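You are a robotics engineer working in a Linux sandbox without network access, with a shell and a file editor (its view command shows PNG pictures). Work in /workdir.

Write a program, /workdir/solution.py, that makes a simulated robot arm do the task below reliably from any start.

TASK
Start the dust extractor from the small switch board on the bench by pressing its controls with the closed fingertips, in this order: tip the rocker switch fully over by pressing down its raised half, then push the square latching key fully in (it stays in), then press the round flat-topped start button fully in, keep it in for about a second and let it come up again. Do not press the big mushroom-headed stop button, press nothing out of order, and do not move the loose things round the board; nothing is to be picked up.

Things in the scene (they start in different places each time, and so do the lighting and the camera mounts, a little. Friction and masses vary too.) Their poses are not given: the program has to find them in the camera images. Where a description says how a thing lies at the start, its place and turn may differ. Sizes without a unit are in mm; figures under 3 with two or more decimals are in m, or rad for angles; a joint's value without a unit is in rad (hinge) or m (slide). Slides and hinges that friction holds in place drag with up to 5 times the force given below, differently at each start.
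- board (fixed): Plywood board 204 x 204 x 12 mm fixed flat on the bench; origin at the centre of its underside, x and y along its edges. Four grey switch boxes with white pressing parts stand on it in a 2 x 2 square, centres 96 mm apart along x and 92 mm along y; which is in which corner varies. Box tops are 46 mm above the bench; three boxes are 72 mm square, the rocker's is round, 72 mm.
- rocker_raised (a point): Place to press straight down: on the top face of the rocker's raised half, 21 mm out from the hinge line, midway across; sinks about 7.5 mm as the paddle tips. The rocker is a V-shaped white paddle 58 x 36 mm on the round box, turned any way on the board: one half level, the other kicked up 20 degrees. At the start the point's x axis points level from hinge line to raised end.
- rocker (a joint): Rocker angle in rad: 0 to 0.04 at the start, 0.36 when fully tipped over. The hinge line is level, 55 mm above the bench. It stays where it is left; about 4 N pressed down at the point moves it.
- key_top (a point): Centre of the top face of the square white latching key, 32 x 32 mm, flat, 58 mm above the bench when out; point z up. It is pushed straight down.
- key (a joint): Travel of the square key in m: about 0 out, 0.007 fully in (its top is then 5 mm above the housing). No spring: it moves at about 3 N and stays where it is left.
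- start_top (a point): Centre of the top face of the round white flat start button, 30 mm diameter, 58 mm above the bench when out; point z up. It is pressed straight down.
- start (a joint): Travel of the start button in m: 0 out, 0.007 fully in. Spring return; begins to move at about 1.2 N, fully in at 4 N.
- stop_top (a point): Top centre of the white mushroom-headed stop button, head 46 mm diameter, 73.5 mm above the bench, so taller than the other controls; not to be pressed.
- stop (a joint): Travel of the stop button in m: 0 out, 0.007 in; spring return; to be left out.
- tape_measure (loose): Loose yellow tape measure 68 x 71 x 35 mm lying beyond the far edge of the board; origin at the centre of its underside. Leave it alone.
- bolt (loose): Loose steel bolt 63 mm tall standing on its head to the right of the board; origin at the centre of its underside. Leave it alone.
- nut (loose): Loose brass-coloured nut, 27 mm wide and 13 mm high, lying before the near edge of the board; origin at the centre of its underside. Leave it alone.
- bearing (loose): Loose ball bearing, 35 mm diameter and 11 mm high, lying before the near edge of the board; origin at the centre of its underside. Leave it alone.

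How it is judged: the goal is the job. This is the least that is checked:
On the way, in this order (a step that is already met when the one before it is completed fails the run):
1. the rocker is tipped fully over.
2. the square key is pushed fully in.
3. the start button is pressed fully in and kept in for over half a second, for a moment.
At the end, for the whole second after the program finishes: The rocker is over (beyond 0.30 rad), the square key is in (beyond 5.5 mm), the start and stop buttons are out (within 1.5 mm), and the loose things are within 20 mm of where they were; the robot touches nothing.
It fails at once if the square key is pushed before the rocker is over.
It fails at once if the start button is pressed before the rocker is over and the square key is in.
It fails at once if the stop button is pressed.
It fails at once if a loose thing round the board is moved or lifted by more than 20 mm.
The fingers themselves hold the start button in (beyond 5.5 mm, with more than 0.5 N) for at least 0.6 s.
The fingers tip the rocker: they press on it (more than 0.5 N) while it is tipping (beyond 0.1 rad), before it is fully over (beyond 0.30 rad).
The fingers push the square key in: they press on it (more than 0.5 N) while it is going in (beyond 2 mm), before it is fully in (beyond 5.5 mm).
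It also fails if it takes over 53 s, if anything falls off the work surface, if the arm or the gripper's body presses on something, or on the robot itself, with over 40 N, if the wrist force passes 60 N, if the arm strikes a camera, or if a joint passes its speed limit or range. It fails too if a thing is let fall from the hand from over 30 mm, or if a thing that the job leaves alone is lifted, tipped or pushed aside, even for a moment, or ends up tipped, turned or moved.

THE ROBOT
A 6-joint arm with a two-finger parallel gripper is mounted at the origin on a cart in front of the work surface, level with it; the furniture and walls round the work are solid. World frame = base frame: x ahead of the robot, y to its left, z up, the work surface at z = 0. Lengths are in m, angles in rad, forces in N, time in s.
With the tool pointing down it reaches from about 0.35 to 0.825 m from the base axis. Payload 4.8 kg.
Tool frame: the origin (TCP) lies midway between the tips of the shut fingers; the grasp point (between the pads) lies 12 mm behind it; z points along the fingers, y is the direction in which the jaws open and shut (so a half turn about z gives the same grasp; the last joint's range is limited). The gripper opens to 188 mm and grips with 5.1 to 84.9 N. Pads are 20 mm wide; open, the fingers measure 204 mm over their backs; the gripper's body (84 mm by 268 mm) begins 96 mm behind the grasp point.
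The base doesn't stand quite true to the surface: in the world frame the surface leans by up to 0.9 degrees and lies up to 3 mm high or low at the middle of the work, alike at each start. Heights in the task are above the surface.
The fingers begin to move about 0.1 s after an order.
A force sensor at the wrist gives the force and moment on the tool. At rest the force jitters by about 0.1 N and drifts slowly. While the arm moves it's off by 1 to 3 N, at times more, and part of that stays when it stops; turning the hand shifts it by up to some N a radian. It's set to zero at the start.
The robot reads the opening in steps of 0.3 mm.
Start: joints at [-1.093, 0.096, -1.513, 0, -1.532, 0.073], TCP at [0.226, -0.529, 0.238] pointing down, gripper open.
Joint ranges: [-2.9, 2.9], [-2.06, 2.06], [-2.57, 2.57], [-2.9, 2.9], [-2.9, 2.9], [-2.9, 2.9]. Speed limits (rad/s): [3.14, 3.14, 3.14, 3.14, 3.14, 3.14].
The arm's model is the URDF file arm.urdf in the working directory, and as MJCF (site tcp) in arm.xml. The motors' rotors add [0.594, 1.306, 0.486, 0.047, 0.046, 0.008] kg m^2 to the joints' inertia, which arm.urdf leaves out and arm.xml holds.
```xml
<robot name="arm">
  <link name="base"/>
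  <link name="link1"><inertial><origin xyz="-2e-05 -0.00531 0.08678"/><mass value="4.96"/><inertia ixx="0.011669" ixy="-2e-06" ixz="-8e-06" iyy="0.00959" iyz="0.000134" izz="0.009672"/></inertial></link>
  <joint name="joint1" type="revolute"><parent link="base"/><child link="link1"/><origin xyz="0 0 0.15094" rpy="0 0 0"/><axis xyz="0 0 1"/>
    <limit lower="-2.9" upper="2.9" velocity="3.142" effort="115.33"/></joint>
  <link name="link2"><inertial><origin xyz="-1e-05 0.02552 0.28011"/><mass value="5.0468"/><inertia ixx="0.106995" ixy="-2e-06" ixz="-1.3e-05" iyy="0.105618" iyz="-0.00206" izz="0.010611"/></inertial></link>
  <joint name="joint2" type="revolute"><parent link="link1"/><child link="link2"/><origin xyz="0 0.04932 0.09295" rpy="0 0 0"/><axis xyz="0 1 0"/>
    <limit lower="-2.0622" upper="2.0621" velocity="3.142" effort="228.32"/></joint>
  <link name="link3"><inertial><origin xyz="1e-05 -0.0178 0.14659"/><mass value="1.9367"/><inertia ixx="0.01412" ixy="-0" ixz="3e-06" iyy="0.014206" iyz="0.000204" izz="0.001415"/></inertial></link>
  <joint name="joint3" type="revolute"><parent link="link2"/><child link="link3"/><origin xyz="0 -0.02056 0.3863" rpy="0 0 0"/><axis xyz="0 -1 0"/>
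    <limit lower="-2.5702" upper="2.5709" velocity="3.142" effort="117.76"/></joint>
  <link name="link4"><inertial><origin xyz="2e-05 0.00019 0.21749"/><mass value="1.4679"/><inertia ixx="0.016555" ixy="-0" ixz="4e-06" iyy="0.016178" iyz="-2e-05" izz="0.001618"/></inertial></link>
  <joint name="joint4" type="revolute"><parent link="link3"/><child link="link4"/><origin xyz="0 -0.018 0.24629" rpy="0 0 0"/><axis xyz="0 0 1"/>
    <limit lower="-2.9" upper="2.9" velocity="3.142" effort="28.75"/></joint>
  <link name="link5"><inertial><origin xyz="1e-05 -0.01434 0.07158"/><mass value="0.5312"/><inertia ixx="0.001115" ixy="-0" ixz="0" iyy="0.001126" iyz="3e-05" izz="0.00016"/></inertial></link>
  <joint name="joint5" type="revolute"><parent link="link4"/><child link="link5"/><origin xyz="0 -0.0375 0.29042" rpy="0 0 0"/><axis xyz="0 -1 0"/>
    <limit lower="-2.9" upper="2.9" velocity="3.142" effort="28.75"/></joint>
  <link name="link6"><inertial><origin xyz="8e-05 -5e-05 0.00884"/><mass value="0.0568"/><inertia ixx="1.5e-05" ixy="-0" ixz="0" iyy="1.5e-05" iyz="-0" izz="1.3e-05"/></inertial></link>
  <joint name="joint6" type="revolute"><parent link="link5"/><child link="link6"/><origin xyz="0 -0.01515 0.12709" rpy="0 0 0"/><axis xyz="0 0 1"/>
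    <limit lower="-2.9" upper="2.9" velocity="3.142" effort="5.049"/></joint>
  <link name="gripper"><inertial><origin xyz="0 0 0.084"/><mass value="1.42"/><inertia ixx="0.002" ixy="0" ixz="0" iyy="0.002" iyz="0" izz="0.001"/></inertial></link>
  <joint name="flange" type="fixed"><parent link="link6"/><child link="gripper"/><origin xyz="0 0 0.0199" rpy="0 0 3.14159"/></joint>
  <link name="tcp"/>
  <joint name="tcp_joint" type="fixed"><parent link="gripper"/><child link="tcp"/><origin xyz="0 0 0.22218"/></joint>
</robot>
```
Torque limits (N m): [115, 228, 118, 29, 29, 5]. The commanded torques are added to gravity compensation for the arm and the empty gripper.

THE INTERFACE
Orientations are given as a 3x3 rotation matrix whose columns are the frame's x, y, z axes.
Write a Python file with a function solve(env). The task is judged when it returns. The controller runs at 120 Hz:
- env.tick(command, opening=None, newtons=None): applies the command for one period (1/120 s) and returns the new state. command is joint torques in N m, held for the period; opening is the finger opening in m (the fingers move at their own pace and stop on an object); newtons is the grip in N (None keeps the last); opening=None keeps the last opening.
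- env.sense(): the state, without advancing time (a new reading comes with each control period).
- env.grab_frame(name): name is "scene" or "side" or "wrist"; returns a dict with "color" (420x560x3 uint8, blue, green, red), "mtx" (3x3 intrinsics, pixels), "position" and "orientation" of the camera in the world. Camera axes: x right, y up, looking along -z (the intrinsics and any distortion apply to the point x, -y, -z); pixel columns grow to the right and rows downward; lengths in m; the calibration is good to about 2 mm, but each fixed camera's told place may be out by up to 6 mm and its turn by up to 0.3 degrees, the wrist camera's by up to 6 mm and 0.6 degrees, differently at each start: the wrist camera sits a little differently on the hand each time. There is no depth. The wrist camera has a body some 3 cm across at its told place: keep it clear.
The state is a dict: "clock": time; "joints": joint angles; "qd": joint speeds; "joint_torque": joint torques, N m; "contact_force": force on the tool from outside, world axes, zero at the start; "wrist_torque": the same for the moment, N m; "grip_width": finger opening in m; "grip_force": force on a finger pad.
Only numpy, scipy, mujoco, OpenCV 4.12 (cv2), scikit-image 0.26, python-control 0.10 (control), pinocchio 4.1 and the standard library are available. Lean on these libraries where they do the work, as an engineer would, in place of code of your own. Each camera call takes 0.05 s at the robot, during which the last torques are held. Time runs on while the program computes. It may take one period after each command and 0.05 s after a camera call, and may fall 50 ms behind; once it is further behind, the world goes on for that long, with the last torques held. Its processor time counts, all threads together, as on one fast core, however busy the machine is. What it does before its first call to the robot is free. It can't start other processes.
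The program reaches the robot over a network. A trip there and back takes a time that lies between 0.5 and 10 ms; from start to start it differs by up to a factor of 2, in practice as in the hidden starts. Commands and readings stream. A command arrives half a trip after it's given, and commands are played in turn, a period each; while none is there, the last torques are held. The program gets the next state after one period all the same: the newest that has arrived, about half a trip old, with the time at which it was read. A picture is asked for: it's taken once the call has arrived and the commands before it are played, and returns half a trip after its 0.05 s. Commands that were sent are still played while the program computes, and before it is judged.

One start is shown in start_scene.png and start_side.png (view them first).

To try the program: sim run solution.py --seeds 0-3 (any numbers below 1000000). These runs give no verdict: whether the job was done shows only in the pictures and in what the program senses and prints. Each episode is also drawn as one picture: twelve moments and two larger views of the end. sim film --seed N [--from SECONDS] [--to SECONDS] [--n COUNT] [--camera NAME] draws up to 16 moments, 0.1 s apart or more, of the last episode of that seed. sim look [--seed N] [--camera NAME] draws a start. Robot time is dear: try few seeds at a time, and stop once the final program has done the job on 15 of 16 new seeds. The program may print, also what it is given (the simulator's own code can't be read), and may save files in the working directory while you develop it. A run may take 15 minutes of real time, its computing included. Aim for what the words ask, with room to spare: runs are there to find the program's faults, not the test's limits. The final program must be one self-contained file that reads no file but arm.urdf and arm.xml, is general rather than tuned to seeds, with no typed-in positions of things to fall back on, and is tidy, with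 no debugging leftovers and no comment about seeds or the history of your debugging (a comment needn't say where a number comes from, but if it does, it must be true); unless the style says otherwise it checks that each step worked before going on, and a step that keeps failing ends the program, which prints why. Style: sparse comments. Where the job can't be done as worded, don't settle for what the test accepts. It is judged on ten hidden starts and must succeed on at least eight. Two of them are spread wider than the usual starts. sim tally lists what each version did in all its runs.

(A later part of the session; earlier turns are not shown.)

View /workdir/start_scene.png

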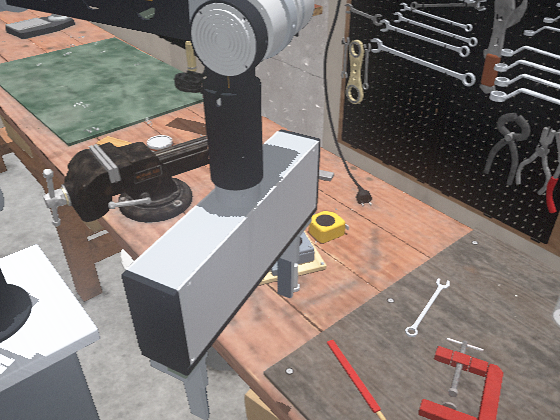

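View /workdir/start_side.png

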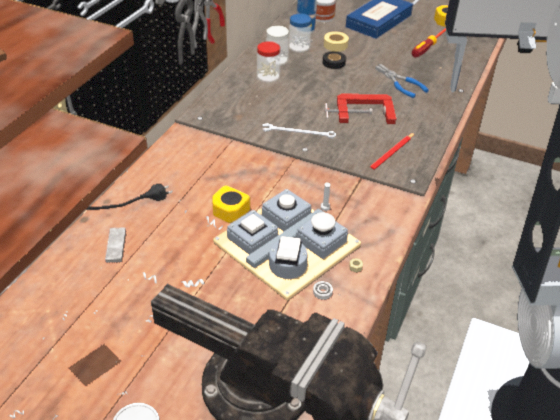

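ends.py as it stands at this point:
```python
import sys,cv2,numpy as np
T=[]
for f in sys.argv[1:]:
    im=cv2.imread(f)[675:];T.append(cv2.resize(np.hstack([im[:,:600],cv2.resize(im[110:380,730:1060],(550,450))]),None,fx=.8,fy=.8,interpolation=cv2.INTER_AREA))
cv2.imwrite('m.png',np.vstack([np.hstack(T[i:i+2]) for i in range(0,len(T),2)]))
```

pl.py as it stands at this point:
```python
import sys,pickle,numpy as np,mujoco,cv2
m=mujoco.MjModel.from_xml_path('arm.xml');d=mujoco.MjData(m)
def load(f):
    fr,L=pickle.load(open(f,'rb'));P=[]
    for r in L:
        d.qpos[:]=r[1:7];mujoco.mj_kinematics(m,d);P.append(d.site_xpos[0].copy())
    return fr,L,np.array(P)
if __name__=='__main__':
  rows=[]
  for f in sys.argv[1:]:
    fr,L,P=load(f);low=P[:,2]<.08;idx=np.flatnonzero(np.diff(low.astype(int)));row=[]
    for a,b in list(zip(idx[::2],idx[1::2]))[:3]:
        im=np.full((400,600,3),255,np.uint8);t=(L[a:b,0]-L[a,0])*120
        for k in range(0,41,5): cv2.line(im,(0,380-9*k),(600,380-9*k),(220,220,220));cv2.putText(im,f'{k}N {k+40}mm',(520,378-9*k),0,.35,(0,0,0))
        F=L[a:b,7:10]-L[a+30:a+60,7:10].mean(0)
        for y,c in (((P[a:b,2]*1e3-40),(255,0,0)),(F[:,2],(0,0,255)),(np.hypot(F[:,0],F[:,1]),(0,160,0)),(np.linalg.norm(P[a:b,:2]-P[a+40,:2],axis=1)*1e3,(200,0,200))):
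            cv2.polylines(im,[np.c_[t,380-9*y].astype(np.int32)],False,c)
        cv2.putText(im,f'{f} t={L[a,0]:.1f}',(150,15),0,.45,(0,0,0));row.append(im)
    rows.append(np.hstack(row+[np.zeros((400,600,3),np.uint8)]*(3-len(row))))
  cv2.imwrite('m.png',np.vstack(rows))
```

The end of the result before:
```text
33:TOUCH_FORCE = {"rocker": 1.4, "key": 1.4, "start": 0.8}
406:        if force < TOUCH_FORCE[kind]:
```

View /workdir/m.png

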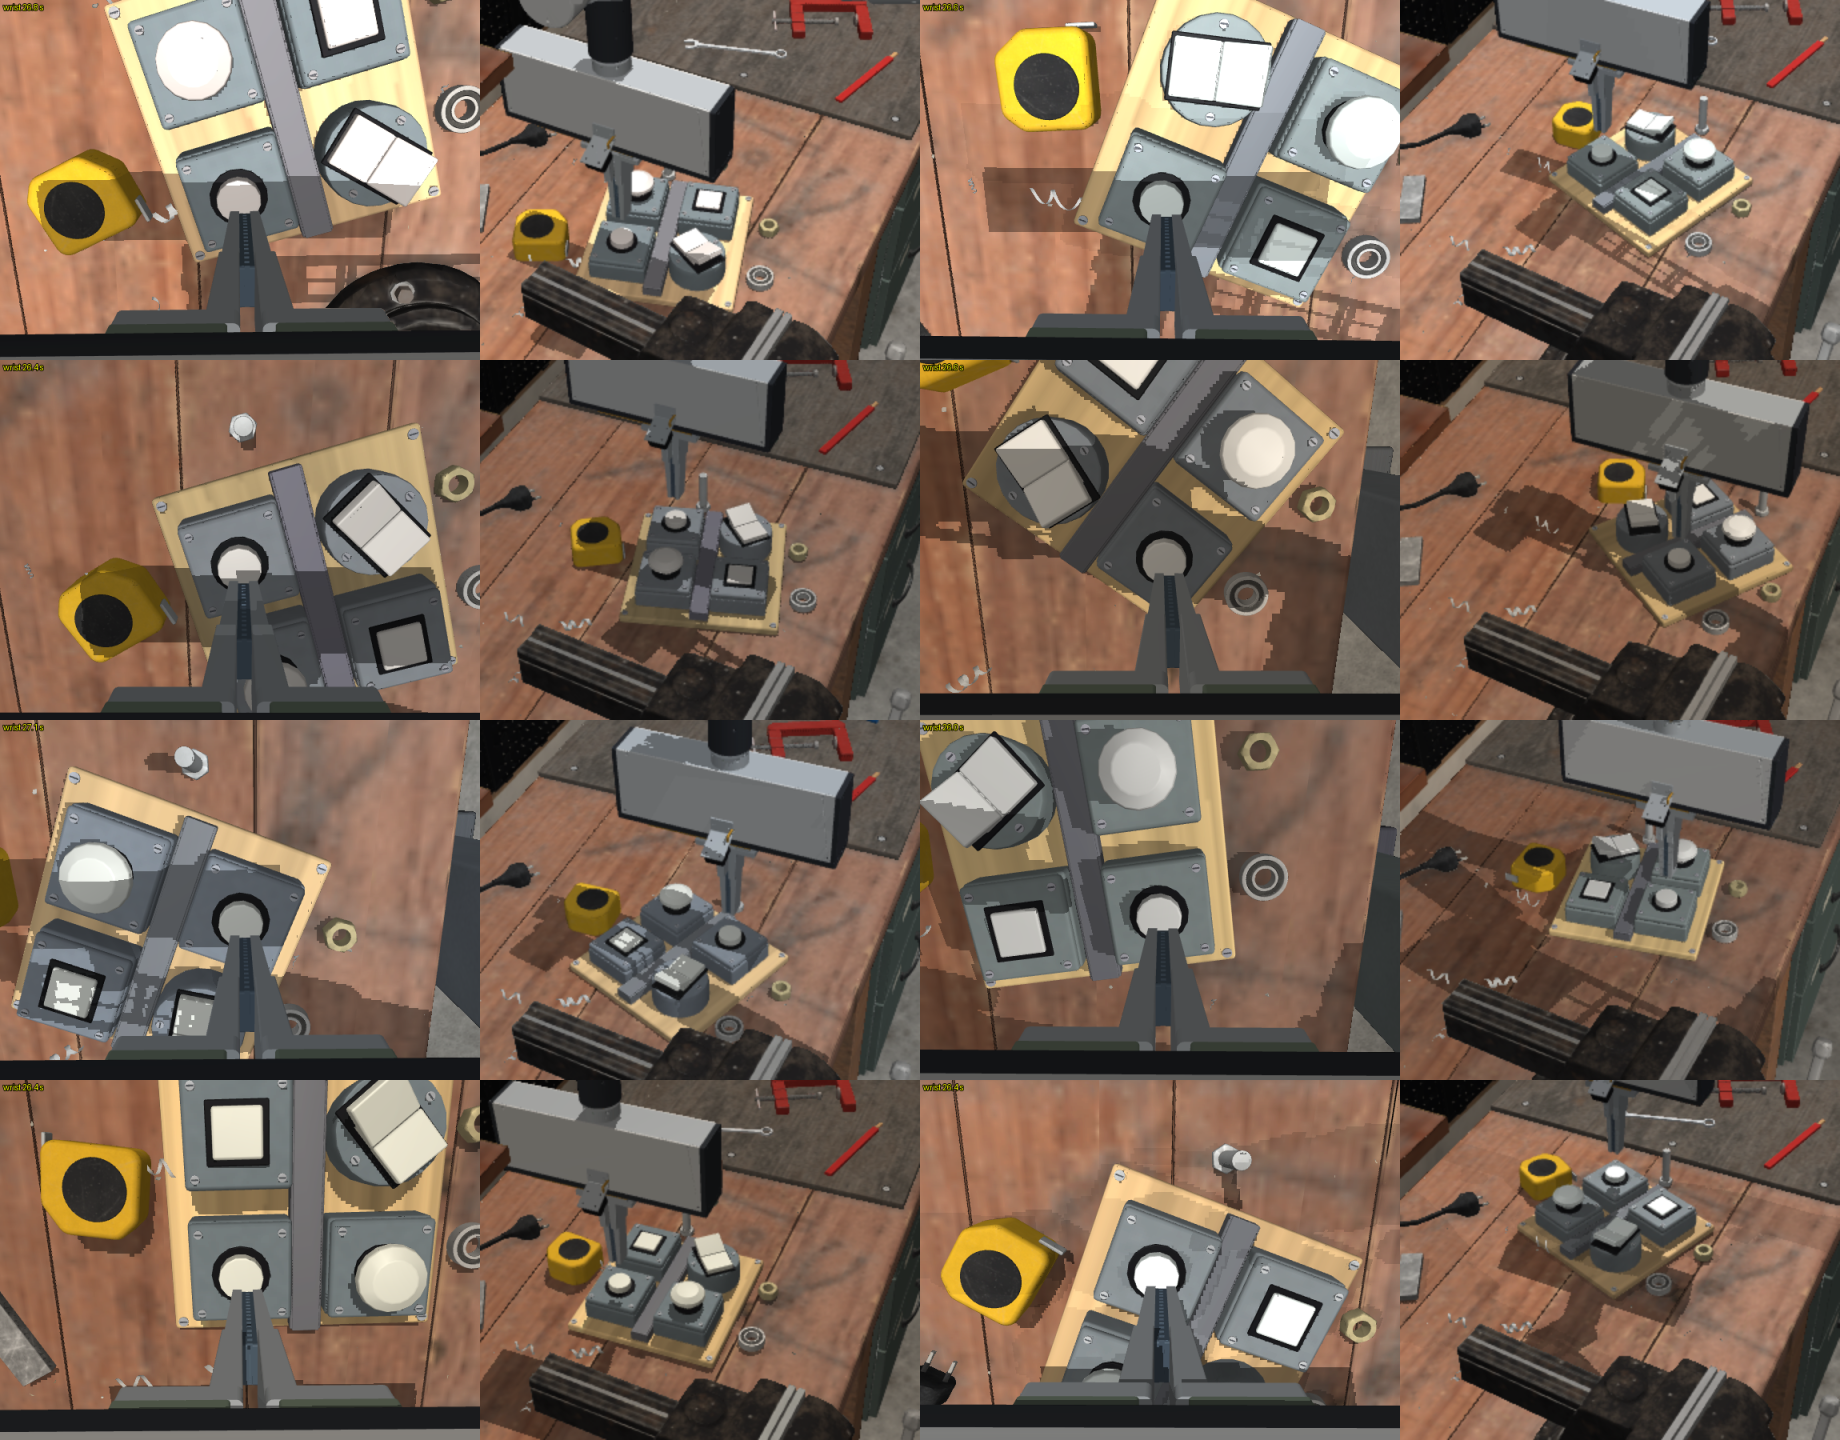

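```bash
cd /workdir; sim film --seed 206 --from 10 --to 25 --n 12 --camera wrist; sim run solution.py --seeds 300-307
```

```text
picture: /workdir/pics/part_0_206.png
seed 300: ran (26.72 s, 0.87 s of it while the program computed)
  peaks (forces smoothed over 0.04 s; joint_speed as a share of its limit): {'wrist_N': 21.7, 'joint_speed': 0.52}
  printed:
    rocker: sank 9.9 mm, held with 23 N
    key: sank 7.2 mm, held with 23 N
    start: sank 7.0 mm, held with 10 N
    Done: rocker over, key in, start button held and released.
seed 301: ran (26.24 s, 0.88 s of it while the program computed)
  peaks (forces smoothed over 0.04 s; joint_speed as a share of its limit): {'wrist_N': 15.78, 'joint_speed': 0.52}
  printed:
    rocker: sank 9.4 mm, held with 16 N
    key: sank 6.7 mm, held with 18 N
    start: sank 7.0 mm, held with 10 N
    Done: rocker over, key in, start button held and released.
seed 302: ran (26.77 s, 1.32 s of it while the program computed)
  peaks (forces smoothed over 0.04 s; joint_speed as a share of its limit): {'wrist_N': 23.18, 'joint_speed': 0.53}
  printed:
    rocker: sank 9.6 mm, held with 25 N
    key: sank 6.7 mm, held with 20 N
    start: sank 6.9 mm, held with 10 N
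    Done: rocker over, key in, start button held and released.
seed 303: ran (26.51 s, 1.06 s of it while the program computed)
  peaks (forces smoothed over 0.04 s; joint_speed as a share of its limit): {'wrist_N': 19.49, 'joint_speed': 0.56}
  printed:
    rocker: sank 9.4 mm, held with 19 N
    key: sank 6.8 mm, held with 22 N
    start: sank 7.0 mm, held with 9 N
    Done: rocker over, key in, start button held and released.
seed 304: ran (26.49 s, 0.79 s of it while the program computed)
  peaks (forces smoothed over 0.04 s; joint_speed as a share of its limit): {'wrist_N': 18.12, 'joint_speed': 0.52}
  printed:
    rocker: sank 10.0 mm, held with 16 N
    key: sank 7.1 mm, held with 21 N
    start: sank 7.0 mm, held with 10 N
    Done: rocker over, key in, start button held and released.
seed 305: ran (26.28 s, 1.11 s of it while the program computed)
  peaks (forces smoothed over 0.04 s; joint_speed as a share of its limit): {'wrist_N': 19.99, 'joint_speed': 0.56}
  printed:
    rocker: sank 9.7 mm, held with 23 N
    key: sank 7.3 mm, held with 23 N
    start: sank 7.0 mm, held with 10 N
    Done: rocker over, key in, start button held and released.
seed 306: ran (26.59 s, 0.92 s of it while the program computed)
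  peaks (forces smoothed over 0.04 s; joint_speed as a share of its limit): {'wrist_N': 15.12, 'joint_speed': 0.52}
  printed:
    rocker: sank 10.0 mm, held with 16 N
    key: sank 7.1 mm, held with 18 N
    start: sank 7.0 mm, held with 9 N
    Done: rocker over, key in, start button held and released.
seed 307: ran (26.57 s, 1.04 s of it while the program computed)
  peaks (forces smoothed over 0.04 s; joint_speed as a share of its limit): {'wrist_N': 19.47, 'joint_speed': 0.52}
  printed:
    rocker: sank 9.8 mm, held with 15 N
    key: sank 6.9 mm, held with 22 N
    start: sank 6.9 mm, held with 10 N
    Done: rocker over, key in, start button held and released.
seed 300 drawn, picture: /workdir/pics/film_29_300.png
seed 301 drawn, picture: /workdir/pics/film_29_301.png
seed 302 drawn, picture: /workdir/pics/film_29_302.png
seed 303 drawn, picture: /workdir/pics/film_29_303.png
seed 304 drawn, picture: /workdir/pics/film_29_304.png
seed 305 drawn, picture: /workdir/pics/film_29_305.png
seed 306 drawn, picture: /workdir/pics/film_29_306.png
seed 307 drawn, picture: /workdir/pics/film_29_307.png
8 run
```

View /workdir/pics/part_0_206.png

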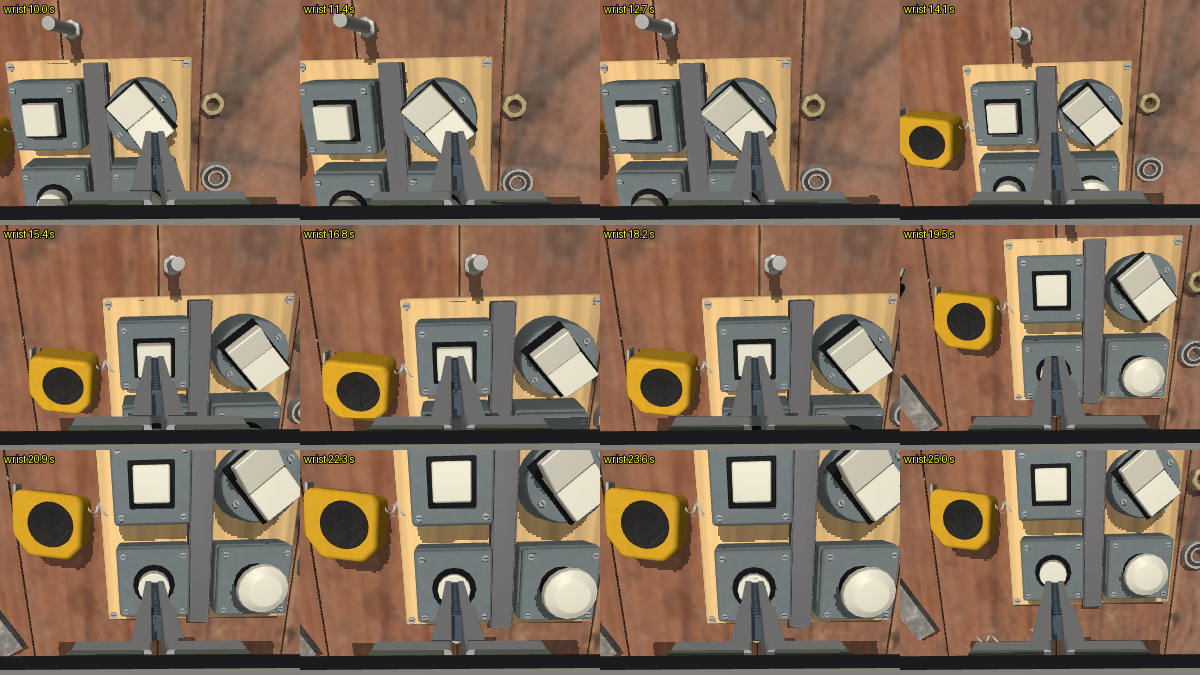

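```bash
cd /workdir; sim run solution.py --seeds 308-315 | grep -v drawn; python3 ends.py pics/film_*_30[0-7].png; cp m.png m2.png; python3 ends.py pics/film_*_30[89].png pics/film_*_31?.png; sim tally solution.py
```

View /workdir/m2.png

View /workdir/m.png

```text
seed 308: ran (26.6 s, 0.96 s of it while the program computed)
  peaks (forces smoothed over 0.04 s; joint_speed as a share of its limit): {'wrist_N': 25.32, 'joint_speed': 0.52}
  printed:
    rocker: sank 9.9 mm, held with 25 N
    key: sank 7.3 mm, held with 23 N
    start: sank 7.0 mm, held with 10 N
    Done: rocker over, key in, start button held and released.
seed 309: ran (26.66 s, 1.06 s of it while the program computed)
  peaks (forces smoothed over 0.04 s; joint_speed as a share of its limit): {'wrist_N': 19.64, 'joint_speed': 0.55}
  printed:
    rocker: sank 10.1 mm, held with 16 N
    key: sank 7.2 mm, held with 22 N
    start: sank 7.0 mm, held with 9 N
    Done: rocker over, key in, start button held and released.
seed 310: ran (26.49 s, 0.94 s of it while the program computed)
  peaks (forces smoothed over 0.04 s; joint_speed as a share of its limit): {'wrist_N': 23.82, 'joint_speed': 0.54}
  printed:
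    rocker: sank 10.1 mm, held with 25 N
    key: sank 7.0 mm, held with 20 N
    start: sank 7.0 mm, held with 10 N
    Done: rocker over, key in, start button held and released.
seed 311: ran (26.6 s, 1.07 s of it while the program computed)
  peaks (forces smoothed over 0.04 s; joint_speed as a share of its limit): {'wrist_N': 19.96, 'joint_speed': 0.53}
  printed:
    rocker: sank 9.4 mm, held with 15 N
    key: sank 7.2 mm, held with 23 N
    start: sank 6.1 mm, held with 10 N
    Done: rocker over, key in, start button held and released.
seed 312: ran (26.66 s, 1.09 s of it while the program computed)
  peaks (forces smoothed over 0.04 s; joint_speed as a share of its limit): {'wrist_N': 18.35, 'joint_speed': 0.56}
  printed:
    rocker: sank 10.2 mm, held with 18 N
    key: sank 6.8 mm, held with 21 N
    start: sank 7.0 mm, held with 10 N
    Done: rocker over, key in, start button held and released.
seed 313: ran (26.44 s, 0.92 s of it while the program computed)
  peaks (forces smoothed over 0.04 s; joint_speed as a share of its limit): {'wrist_N': 14.58, 'joint_speed': 0.53}
  printed:
    rocker: sank 10.1 mm, held with 15 N
    key: sank 6.7 mm, held with 17 N
    start: sank 7.0 mm, held with 10 N
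    Done: rocker over, key in, start button held and released.
seed 314: ran (26.4 s, 0.67 s of it while the program computed)
  peaks (forces smoothed over 0.04 s; joint_speed as a share of its limit): {'wrist_N': 19.61, 'joint_speed': 0.53}
  printed:
    rocker: sank 10.3 mm, held with 20 N
    key: sank 7.3 mm, held with 22 N
    start: sank 7.0 mm, held with 10 N
    Done: rocker over, key in, start button held and released.
seed 315: ran (2.42 s)
  peaks (forces smoothed over 0.04 s; joint_speed as a share of its limit): {'wrist_N': 20.47, 'joint_speed': 0.31}
  printed:
    Stopped: the hand met something on its way.
8 run
version 1, p0.py: 1 runs, on seeds 0; peak wrist force 4 N, highest fall 0 mm, largest shift of a thing to be left alone 0 mm
version 2, p1.py: 2 runs, on seeds 0-1; peak wrist force 5 N, highest fall 0 mm, largest shift of a thing to be left alone 0 mm
version 3, dev.py: 3 runs, on seeds 0-2; peak wrist force 26 N, highest fall 0 mm, largest shift of a thing to be left alone 0 mm
version 4, dev.py: 4 runs, on seeds 1-4; peak wrist force 22 N, highest fall 0 mm, largest shift of a thing to be left alone 0 mm
version 5, dev.py: 2 runs, on seeds 3-4; peak wrist force 22 N, highest fall 0 mm, largest shift of a thing to be left alone 0 mm
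version 6, dev2.py: 1 runs, on seeds 5; peak wrist force 28 N, highest fall 0 mm, largest shift of a thing to be left alone 0 mm
version 7, solution.py: 8 runs, on seeds 200-207; peak wrist force 26 N, highest fall 0 mm, largest shift of a thing to be left alone 0 mm
version 8, solution.py as it stands: 16 runs, on seeds 300-315; peak wrist force 25 N, highest fall 0 mm, largest shift of a thing to be left alone 0 mm
```

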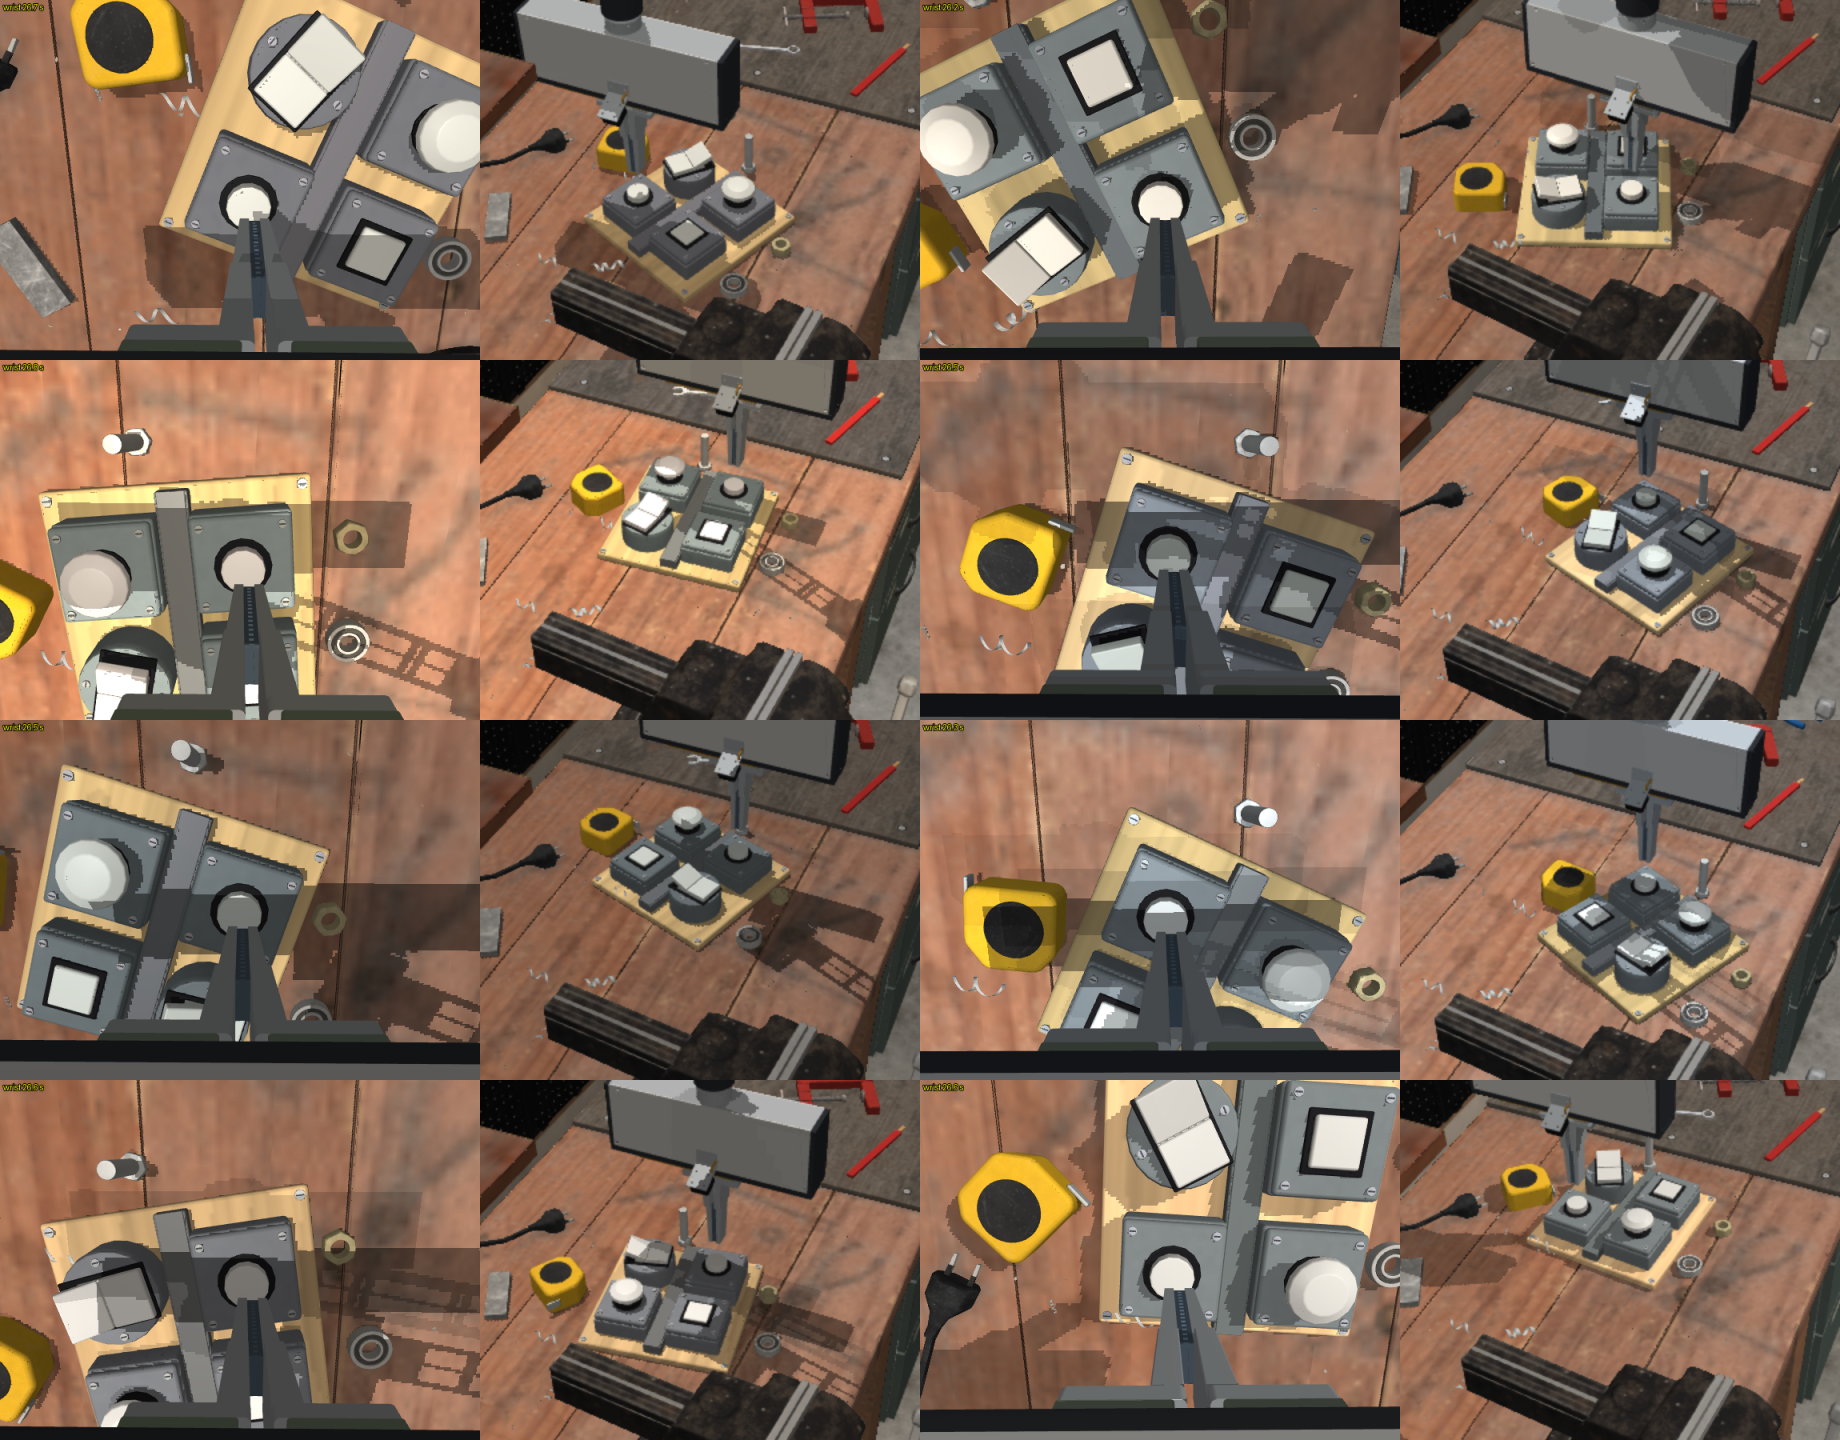

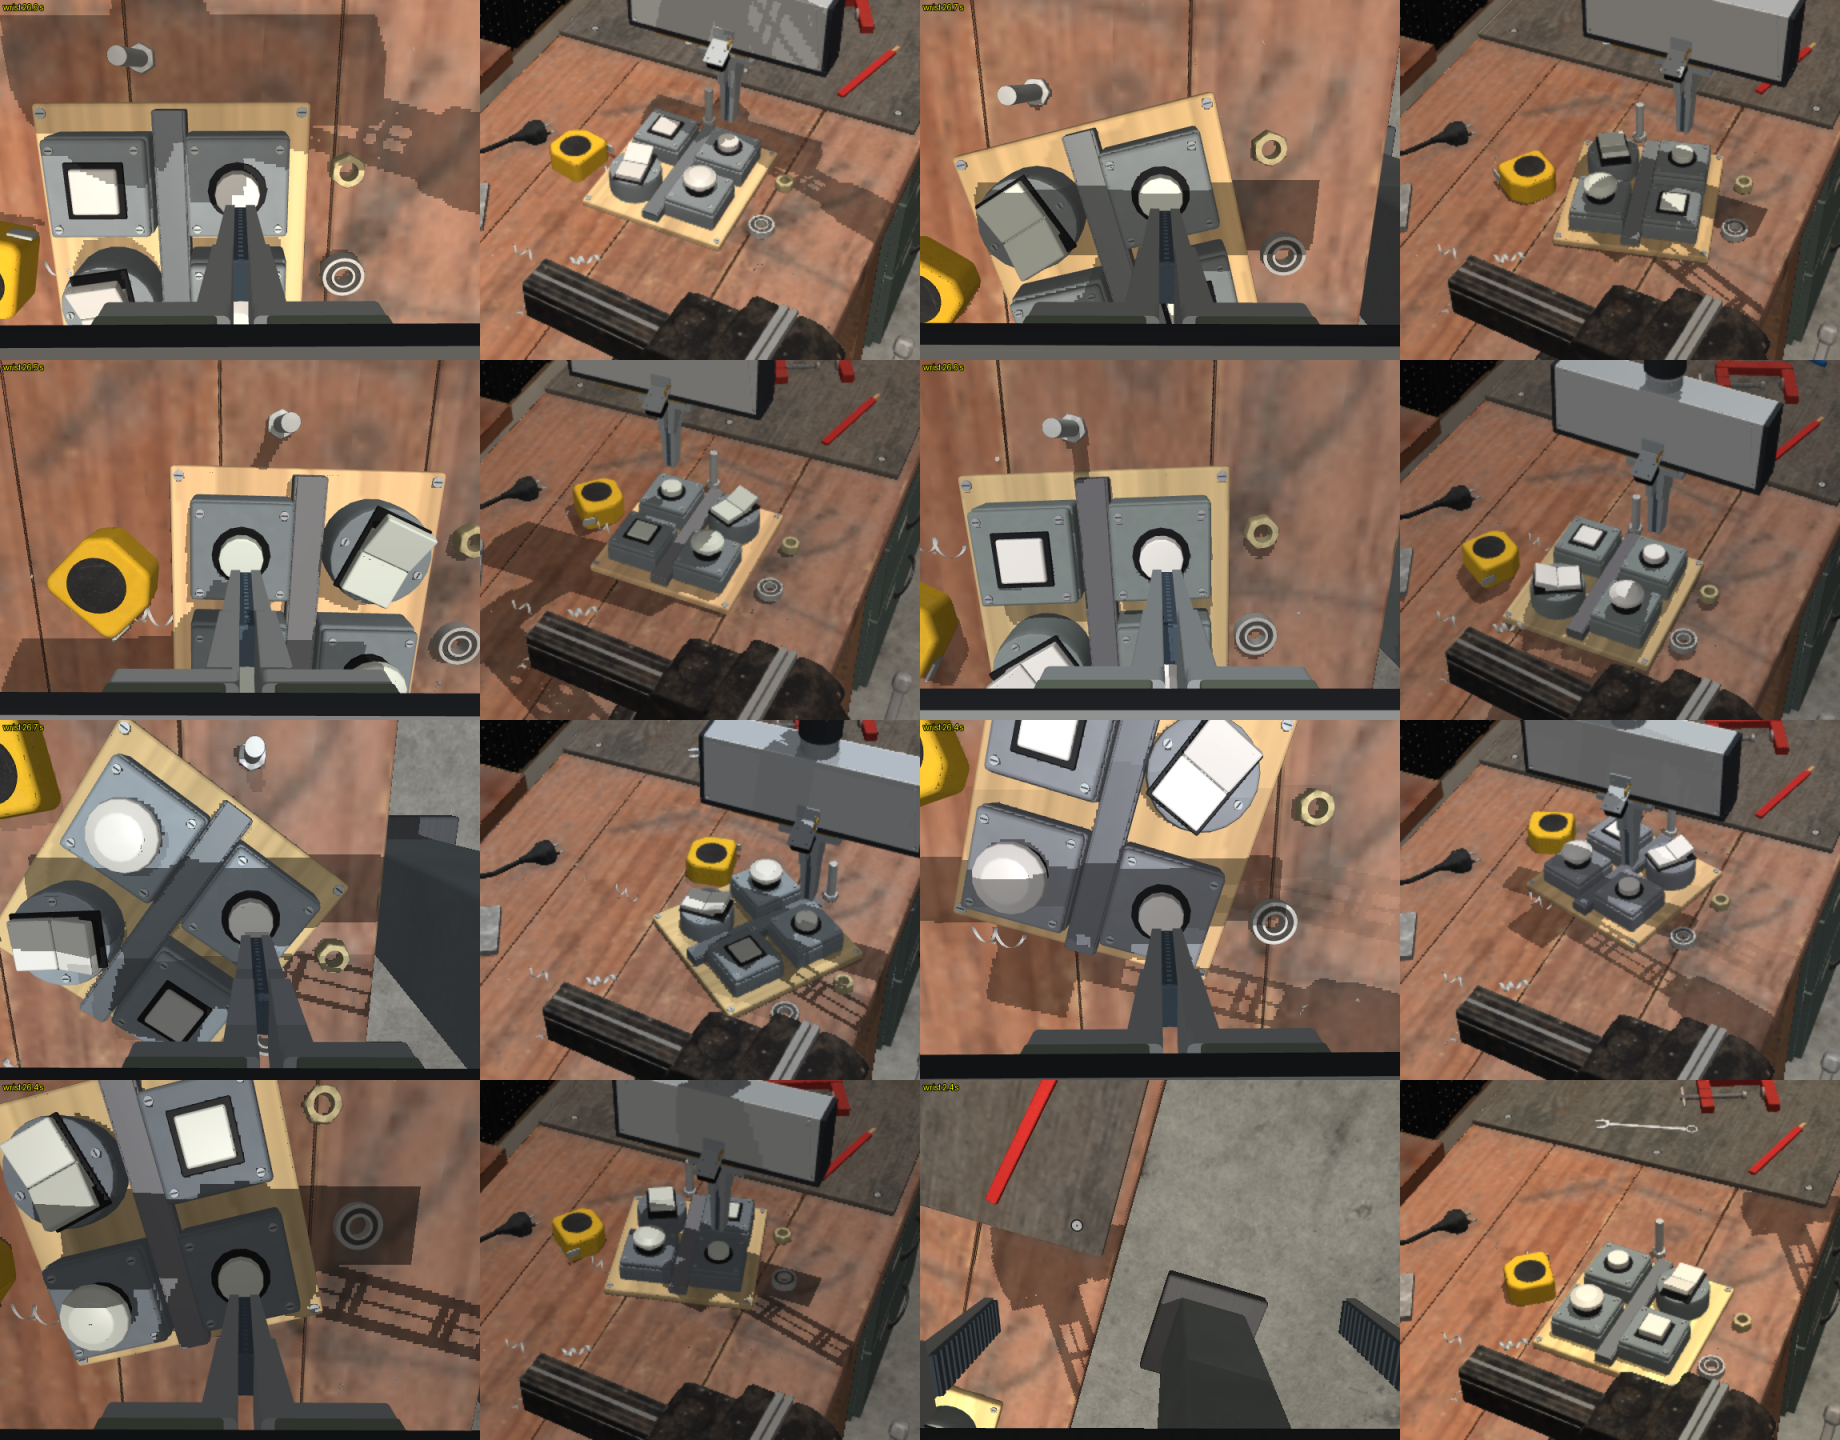

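```bash
cd /workdir; cat solution.py wrap.txt > dev.py; sim run dev.py --seeds 315; python3 - <<'E'
import numpy as np,glob,os
from pl import load
np.set_printoptions(precision=2,suppress=True,linewidth=200)
fs=sorted(glob.glob('d/r_*'),key=os.path.getmtime)
fr,L,P=load(fs[-1])
for k in range(20,min(len(L),170),2): print('%.3f'%L[k,0],P[k].round(3),(L[k,1:7]-L[k-1,1:7])*120,L[k,7:10],L[k,11:17])
for f in fs[:-1]:
    fr,L,P=load(f);F=np.linalg.norm(L[:,7:10],axis=1)*(P[:,2]>.085);print(f,F.max(),L[F.argmax(),0],(F>10).sum())
E
```

```text
seed 315: ran (2.42 s)
  peaks (forces smoothed over 0.04 s; joint_speed as a share of its limit): {'wrist_N': 20.47, 'joint_speed': 0.31}
  printed:
    Stopped: the hand met something on its way.
    d/r_154962.pkl
seed 315 drawn, picture: /workdir/pics/film_38_315.png
1 run
0.175 [ 0.23 -0.53  0.23] [-0.    0.02 -0.04  0.01 -0.01  0.  ] [ 0.49  0.47 -4.37] [-0.   -5.3   3.31 -0.15  0.03  0.  ]
0.192 [ 0.23 -0.53  0.23] [-0.    0.01 -0.02  0.   -0.   -0.  ] [-0.11  0.43 -6.02] [ 0.15 -7.42  5.   -0.19  0.06 -0.  ]
0.208 [ 0.23 -0.53  0.23] [-0.   -0.01  0.02 -0.   -0.01  0.  ] [-0.    0.52 -5.21] [0. 0. 0. 0. 0. 0.]
0.225 [ 0.23 -0.53  0.23] [ 0.   -0.02  0.03 -0.01  0.01 -0.  ] [ 0.15  0.55 -3.5 ] [0. 0. 0. 0. 0. 0.]
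0.308 [ 0.23 -0.53  0.23] [-0.    0.06 -0.07  0.02  0.03  0.  ] [-0.07  0.58 -4.2 ] [ 0.1   0.3  -0.14  0.02 -0.   -0.  ]
0.325 [ 0.23 -0.53  0.23] [-0. -0. -0.  0. -0. -0.] [-0.14  0.52 -4.83] [ 0.24 -3.78  2.1  -0.07 -0.06  0.  ]
0.342 [ 0.23 -0.53  0.23] [ 0.   -0.01  0.02 -0.01 -0.01 -0.  ] [-0.13  0.54 -3.64] [ 0.84 -4.82  1.4  -0.03 -0.07  0.06]
0.358 [ 0.23 -0.53  0.23] [ 0.   -0.02  0.02 -0.01  0.01  0.  ] [ 0.13  0.07 -2.07] [ 1.65 -4.66 -1.51  0.07 -0.08  0.11]
0.375 [ 0.23 -0.53  0.23] [ 0.   -0.01  0.01 -0.    0.01  0.  ] [ 0.52  0.21 -1.13] [ 2.81 -5.79 -3.8   0.19 -0.18  0.13]
0.392 [ 0.23 -0.53  0.23] [ 0.    0.01 -0.    0.   -0.01 -0.  ] [ 0.52  0.18 -1.29] [ 3.86 -7.44 -5.26  0.3  -0.24  0.14]
0.408 [ 0.23 -0.53  0.23] [-0.    0.01 -0.02  0.    0.    0.  ] [ 0.49  0.1  -2.5 ] [ 4.81 -9.85 -5.6   0.43 -0.23  0.15]
0.425 [ 0.23 -0.53  0.23] [-0.    0.02 -0.02  0.01 -0.01  0.  ] [ 0.59  1.01 -4.  ] [  5.6  -11.95  -5.61   0.54  -0.28   0.17]
0.442 [ 0.23 -0.53  0.23] [ 0.    0.01 -0.02  0.    0.01 -0.  ] [ 0.42  0.48 -4.05] [  5.68 -13.83  -4.8    0.56  -0.24   0.18]
0.458 [ 0.23 -0.53  0.23] [ 0.   -0.01 -0.02 -0.01  0.    0.02] [ 0.49 -0.46 -3.89] [  4.57 -15.57  -4.3    0.48  -0.34   0.2 ]
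0.475 [ 0.23 -0.53  0.23] [ 0.   -0.02 -0.    0.   -0.03  0.05] [-0.18  0.65 -3.97] [  5.17 -13.47  -6.53   0.74  -0.38   0.21]
0.492 [ 0.23 -0.53  0.23] [ 0.01 -0.04 -0.01 -0.01  0.01  0.08] [ 0.23  0.41 -3.14] [  5.57 -13.5   -6.26   0.85  -0.23   0.22]
0.508 [ 0.23 -0.53  0.23] [ 0.04 -0.05 -0.04 -0.05  0.03  0.13] [-1.98 -2.59 -2.72] [  7.48 -14.02  -6.06   1.18  -0.37   0.23]
0.525 [ 0.23 -0.53  0.23] [ 0.05 -0.05 -0.04  0.06 -0.03  0.15] [-1.17 -0.57 -3.38] [ 8.7  -9.05 -9.04  1.57 -0.46  0.24]
0.542 [ 0.23 -0.53  0.23] [ 0.09 -0.07 -0.08  0.03  0.02  0.19] [-1.24 -0.95 -2.21] [  6.46 -16.84  -3.79   0.73  -0.26   0.25]
0.558 [ 0.23 -0.52  0.23] [ 0.11 -0.06 -0.08  0.03 -0.02  0.23] [ 0.08  0.23 -4.03] [  6.45  -6.29 -10.56   1.34  -0.52   0.26]
0.575 [ 0.23 -0.52  0.23] [ 0.12 -0.08 -0.09  0.04  0.01  0.25] [ 0.11  0.51 -1.13] [  4.55 -16.52  -3.32   0.55  -0.19   0.28]
0.592 [ 0.23 -0.52  0.23] [ 0.13 -0.08 -0.12  0.01  0.01  0.28] [ 0.83 -0.9  -3.84] [  4.97 -13.1   -6.57   0.95  -0.46   0.29]
0.608 [ 0.23 -0.52  0.23] [ 0.12 -0.09 -0.09  0.03 -0.05  0.29] [-0.2   0.58 -4.42] [  4.67  -5.47 -10.53   1.13  -0.39   0.3 ]
0.625 [ 0.23 -0.52  0.23] [ 0.12 -0.11 -0.15  0.03  0.06  0.32] [0.31 0.13 0.89] [  4.69 -29.58   4.78   0.11   0.11   0.32]
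0.642 [ 0.23 -0.52  0.23] [ 0.13 -0.1  -0.13  0.03 -0.03  0.35] [-0.26 -0.62 -5.9 ] [  4.97   8.09 -17.55   1.56  -0.58   0.33]
0.658 [ 0.23 -0.52  0.23] [ 0.13 -0.15 -0.18  0.07  0.05  0.37] [ 1.54 -2.02  1.99] [  5.74 -34.03   9.57  -0.12   0.14   0.35]
0.675 [ 0.23 -0.52  0.23] [ 0.15 -0.11 -0.17  0.01 -0.11  0.42] [-0.4  -1.43 -4.85] [  6.24   2.64 -16.39   1.57  -0.78   0.36]
0.692 [ 0.24 -0.51  0.23] [ 0.14 -0.18 -0.19  0.1  -0.04  0.43] [-1.04 -0.87 -1.24] [  4.95 -13.29  -0.74   0.43   0.59   0.38]
0.708 [ 0.24 -0.51  0.23] [ 0.17 -0.17 -0.27  0.02  0.07  0.5 ] [ 0.29  0.7  -2.78] [  8.48 -25.84   4.41   0.75   0.51   0.4 ]
0.725 [ 0.24 -0.51  0.23] [ 0.17 -0.14 -0.14  0.07 -0.11  0.55] [-1.53  0.31 -9.02] [  3.97  21.84 -21.24   1.63   0.13   0.41]
0.742 [ 0.24 -0.51  0.23] [ 0.18 -0.22 -0.28  0.08  0.14  0.61] [-0.09  0.97  6.31] [  7.44 -48.68  24.13  -0.82   1.51   0.42]
0.758 [ 0.24 -0.51  0.23] [ 0.2  -0.16 -0.21  0.05 -0.    0.63] [ -2.93  -0.41 -11.48] [  6.01  31.35 -31.51   2.24  -1.38   0.43]
0.775 [ 0.24 -0.5   0.23] [ 0.2  -0.22 -0.2   0.14  0.07  0.68] [-0.71  0.2   7.22] [  4.71 -43.01  23.79  -1.35   1.46   0.45]
0.792 [ 0.24 -0.5   0.23] [ 0.25 -0.21 -0.33 -0.01  0.13  0.73] [ -1.06  -1.39 -10.64] [  9.22   6.92 -18.14   1.98  -1.78   0.46]
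0.808 [ 0.24 -0.5   0.23] [ 0.21 -0.19 -0.1   0.21 -0.19  0.69] [-0.97 -0.91 -3.29] [ 3.07  7.13 -6.49  0.25  0.04  0.47]
0.825 [ 0.25 -0.49  0.23] [ 0.26 -0.27 -0.39  0.05  0.12  0.81] [ 4.89 -1.71  8.25] [  9.08 -48.73  25.95  -0.85   0.91   0.49]
0.842 [ 0.25 -0.49  0.23] [ 0.27 -0.17 -0.12  0.08 -0.33  0.8 ] [ -4.16  -2.12 -20.76] [  4.79  70.63 -55.47   3.19  -2.94   0.5 ]
0.858 [ 0.25 -0.49  0.23] [ 0.23 -0.28 -0.27  0.33 -0.01  0.76] [ 2.49  0.86 14.03] [0. 0. 0. 0. 0. 0.]
0.875 [ 0.25 -0.48  0.23] [ 0.3  -0.26 -0.6  -0.01  0.07  0.79] [ 8.07 -6.66  8.75] [0. 0. 0. 0. 0. 0.]
0.892 [ 0.25 -0.48  0.22] [ 0.32  0.03 -0.45  0.01 -0.42 -0.18] [ -5.08  -4.1  -11.63] [-6.91 35.91 -5.72  0.04  0.35 -0.18]
0.908 [ 0.25 -0.47  0.22] [ 0.16  0.32 -0.    0.32 -0.55 -0.31] [-2.92 29.62  2.45] [ -6.51 -16.06  28.26  -1.73   3.84   0.07]
0.925 [ 0.25 -0.47  0.22] [-0.05  0.13 -0.1   0.24  0.38 -0.04] [  9.96   8.26 -19.59] [-16.15 -19.32   8.84  -4.44   1.73   0.16]
0.942 [ 0.25 -0.47  0.22] [-0.11 -0.06  0.03 -0.23  0.45  0.38] [  5.05   4.96 -19.43] [ -6.76 -30.94  20.09  -2.73  -0.82   0.14]
0.958 [ 0.25 -0.48  0.22] [-0.16 -0.17  0.19 -0.22  0.41  0.2 ] [ -0.42  -1.03 -10.5 ] [ -1.26 -26.25  17.91  -0.96   1.03  -0.09]
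0.975 [ 0.25 -0.48  0.22] [-0.15 -0.15  0.32 -0.25  0.11 -0.17] [-0.35 -7.47 -3.25] [-1.19  0.12 -0.69  0.72 -1.34 -0.11]
0.992 [ 0.25 -0.49  0.23] [-0.19 -0.14  0.29 -0.02 -0.04 -0.2 ] [-0.68 -3.13  4.77] [-2.41  8.48 -7.99  0.75 -1.32  0.04]
1.008 [ 0.25 -0.49  0.23] [-0.14 -0.06  0.17 -0.05 -0.08 -0.14] [-1.73 -0.33  8.78] [  0.53  11.05 -13.04   0.96  -1.18   0.13]
1.025 [ 0.25 -0.49  0.23] [ 0.04  0.04  0.02 -0.46 -0.05  0.07] [-1.83 -3.48  7.77] [  4.22  18.89 -14.62   1.88  -0.62   0.14]
1.042 [ 0.25 -0.49  0.23] [-0.01  0.05 -0.12  0.15  0.01 -0.05] [-4.04 -5.19  3.12] [ 3.47  6.9  -7.7   2.42 -0.79  0.14]
1.058 [ 0.25 -0.49  0.23] [ 0.    0.07 -0.13  0.36 -0.07 -0.03] [-4.08 -1.38 -4.82] [ 2.1  -0.28 -4.45  1.25 -0.7   0.14]
1.075 [ 0.25 -0.48  0.23] [ 0.04  0.03 -0.1   0.34 -0.07  0.03] [ 4.46  4.71 -6.67] [  1.23 -10.63   4.69  -0.1   -0.09   0.15]
1.092 [ 0.25 -0.48  0.23] [ 0.09 -0.02 -0.05  0.09 -0.06  0.06] [-1.67  0.64 -9.36] [0. 0. 0. 0. 0. 0.]
1.108 [ 0.25 -0.48  0.23] [ 0.09 -0.03  0.06  0.05 -0.14  0.04] [ 2.56  2.37 -5.53] [0. 0. 0. 0. 0. 0.]
d/r_147874.pkl 8.20782074123977 13.7833 0
d/r_142820.pkl 8.756407049708095 5.35 0
d/r_131841.pkl 9.232340777016864 13.7 0
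d/r_124810.pkl 8.512051206632787 19.1583 0
d/r_153704.pkl 9.138258609586963 31.7 0
```

```bash
cd /workdir; python3 - <<'E'
import numpy as np,glob,os
from pl import load
from scipy.signal import butter,filtfilt,periodogram
np.set_printoptions(precision=4,suppress=True,linewidth=200)
b,a=butter(2,12/60,'high')
for f in sorted(glob.glob('d/r_*'),key=os.path.getmtime):
    fr,L,P=load(f);print(f,L[:3,0]*120,L[25:33,0]*120,np.unique((np.diff(L[:,0])*120).round(1),return_counts=True))
    T=filtfilt(b,a,L[:,11:17],axis=0);n=min(len(L),300) if len(L)>400 else 94
    fq,p=periodogram(T[50:n],120,axis=0,nfft=512);print('   hf torque',T[50:n].std(0).round(2),'peak',fq[p.argmax(0)].round(),'all',T.std(0).round(2))
E
sed -n '/^class Arm/,/^# -----.*job/p' solution.py >/dev/null
cat solution.py - > ident.py <<'E'

import pickle
def solve(env):
    Arm.KP,Arm.KD,Arm.KI=150.,18.,400.;Arm.BUMP_FORCE=45
    rng=np.random.default_rng(0);log=[]
    class E:
        n=0
        def sense(s): return env.sense()
        def tick(s,c,opening=None,newtons=None):
            e=s.n*rng.choice([-1,1],6)*np.array([2,4,2.5,.3,.25,0]);t=env.tick(c+e)
            log.append(np.r_[t['clock'],t['joints'],t['qd'],c+e,e,t['contact_force']]);return t
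    e=E();a=Arm(e);a.hold(.2);e.n=1
    a.move(np.array([.5,-.2,.25]),hand_down(-.5,.2),speed=.12)
    a.move(np.array([.62,-.3,.15]),hand_down(0),speed=.08)
    e.n=0;a.hold(.2);a.rest()
    pickle.dump(np.array(log),open('d/id_%d.pkl'%(env.grab_frame('side')['position'][0]*1e6),'wb'))
E
sim run ident.py --seeds 315; sim run ident.py --seeds 4; ls d/id*
```

```text
d/r_147874.pkl [0.996 2.004 3.   ] [26.004 27.    27.996 35.004 36.    36.996 38.004 39.   ] (array([ 1.,  7.,  8., 98.]), array([2770,    2,    1,    1]))
   hf torque [0.16 0.17 0.1  0.04 0.02 0.  ] peak [13. 56. 52. 14. 17. 17.] all [0.22 0.83 0.53 0.05 0.06 0.  ]
d/r_142820.pkl [0.996 2.004 3.   ] [26.004 27.    27.996 35.004 36.    36.996 38.004 39.   ] (array([ 1.,  7.,  8., 99.]), array([2861,    2,    1,    1]))
   hf torque [0.15 0.25 0.13 0.03 0.02 0.  ] peak [12. 12. 47. 14. 29. 22.] all [0.2  0.91 0.61 0.05 0.06 0.  ]
d/r_131841.pkl [0.996 2.004 3.   ] [26.004 27.    27.996 35.004 36.    36.996 38.004 39.   ] (array([ 1.,  7.,  8., 85.]), array([2838,    2,    1,    1]))
   hf torque [0.18 0.57 0.23 0.05 0.02 0.01] peak [13. 34. 12. 13. 11. 15.] all [0.18 0.85 0.49 0.04 0.05 0.  ]
d/r_124810.pkl [0.996 2.004 3.   ] [26.004 27.    27.996 35.004 36.    36.996 38.004 39.   ] (array([ 1.,  7.,  8., 89.]), array([2909,    2,    1,    1]))
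   hf torque [0.17 0.3  0.14 0.04 0.02 0.  ] peak [13. 13. 48. 15. 24. 14.] all [0.16 0.85 0.49 0.04 0.05 0.  ]
d/r_153704.pkl [0.996 2.004 3.   ] [26.004 27.    27.996 35.004 36.    36.996 38.004 39.   ] (array([  1.,   7.,   8., 107., 170.]), array([4139,    4,    2,    1,    1]))
   hf torque [0.17 0.27 0.16 0.04 0.03 0.  ] peak [15. 59. 59. 15. 15. 18.] all [0.2  0.87 0.48 0.04 0.05 0.  ]
d/r_154962.pkl [0.996 2.004 3.   ] [26.004 27.    27.996 36.996 38.004 39.    39.996 41.004] (array([1., 9.]), array([123,   1]))
   hf torque [ 1.48 24.68 17.56  1.08  0.95  0.04] peak [26. 25. 25. 25. 25. 20.] all [ 1.27 15.22 10.74  0.69  0.7   0.04]
seed 315: ran (8.57 s)
  peaks (forces smoothed over 0.04 s; joint_speed as a share of its limit): {'wrist_N': 4.8, 'joint_speed': 0.24}
seed 315 drawn, picture: /workdir/pics/film_39_315.png
1 run
seed 4: ran (8.56 s)
  peaks (forces smoothed over 0.04 s; joint_speed as a share of its limit): {'wrist_N': 4.42, 'joint_speed': 0.24}
seed 4 drawn, picture: /workdir/pics/film_40_4.png
1 run
d/id_131841.pkl
d/id_154962.pkl
```

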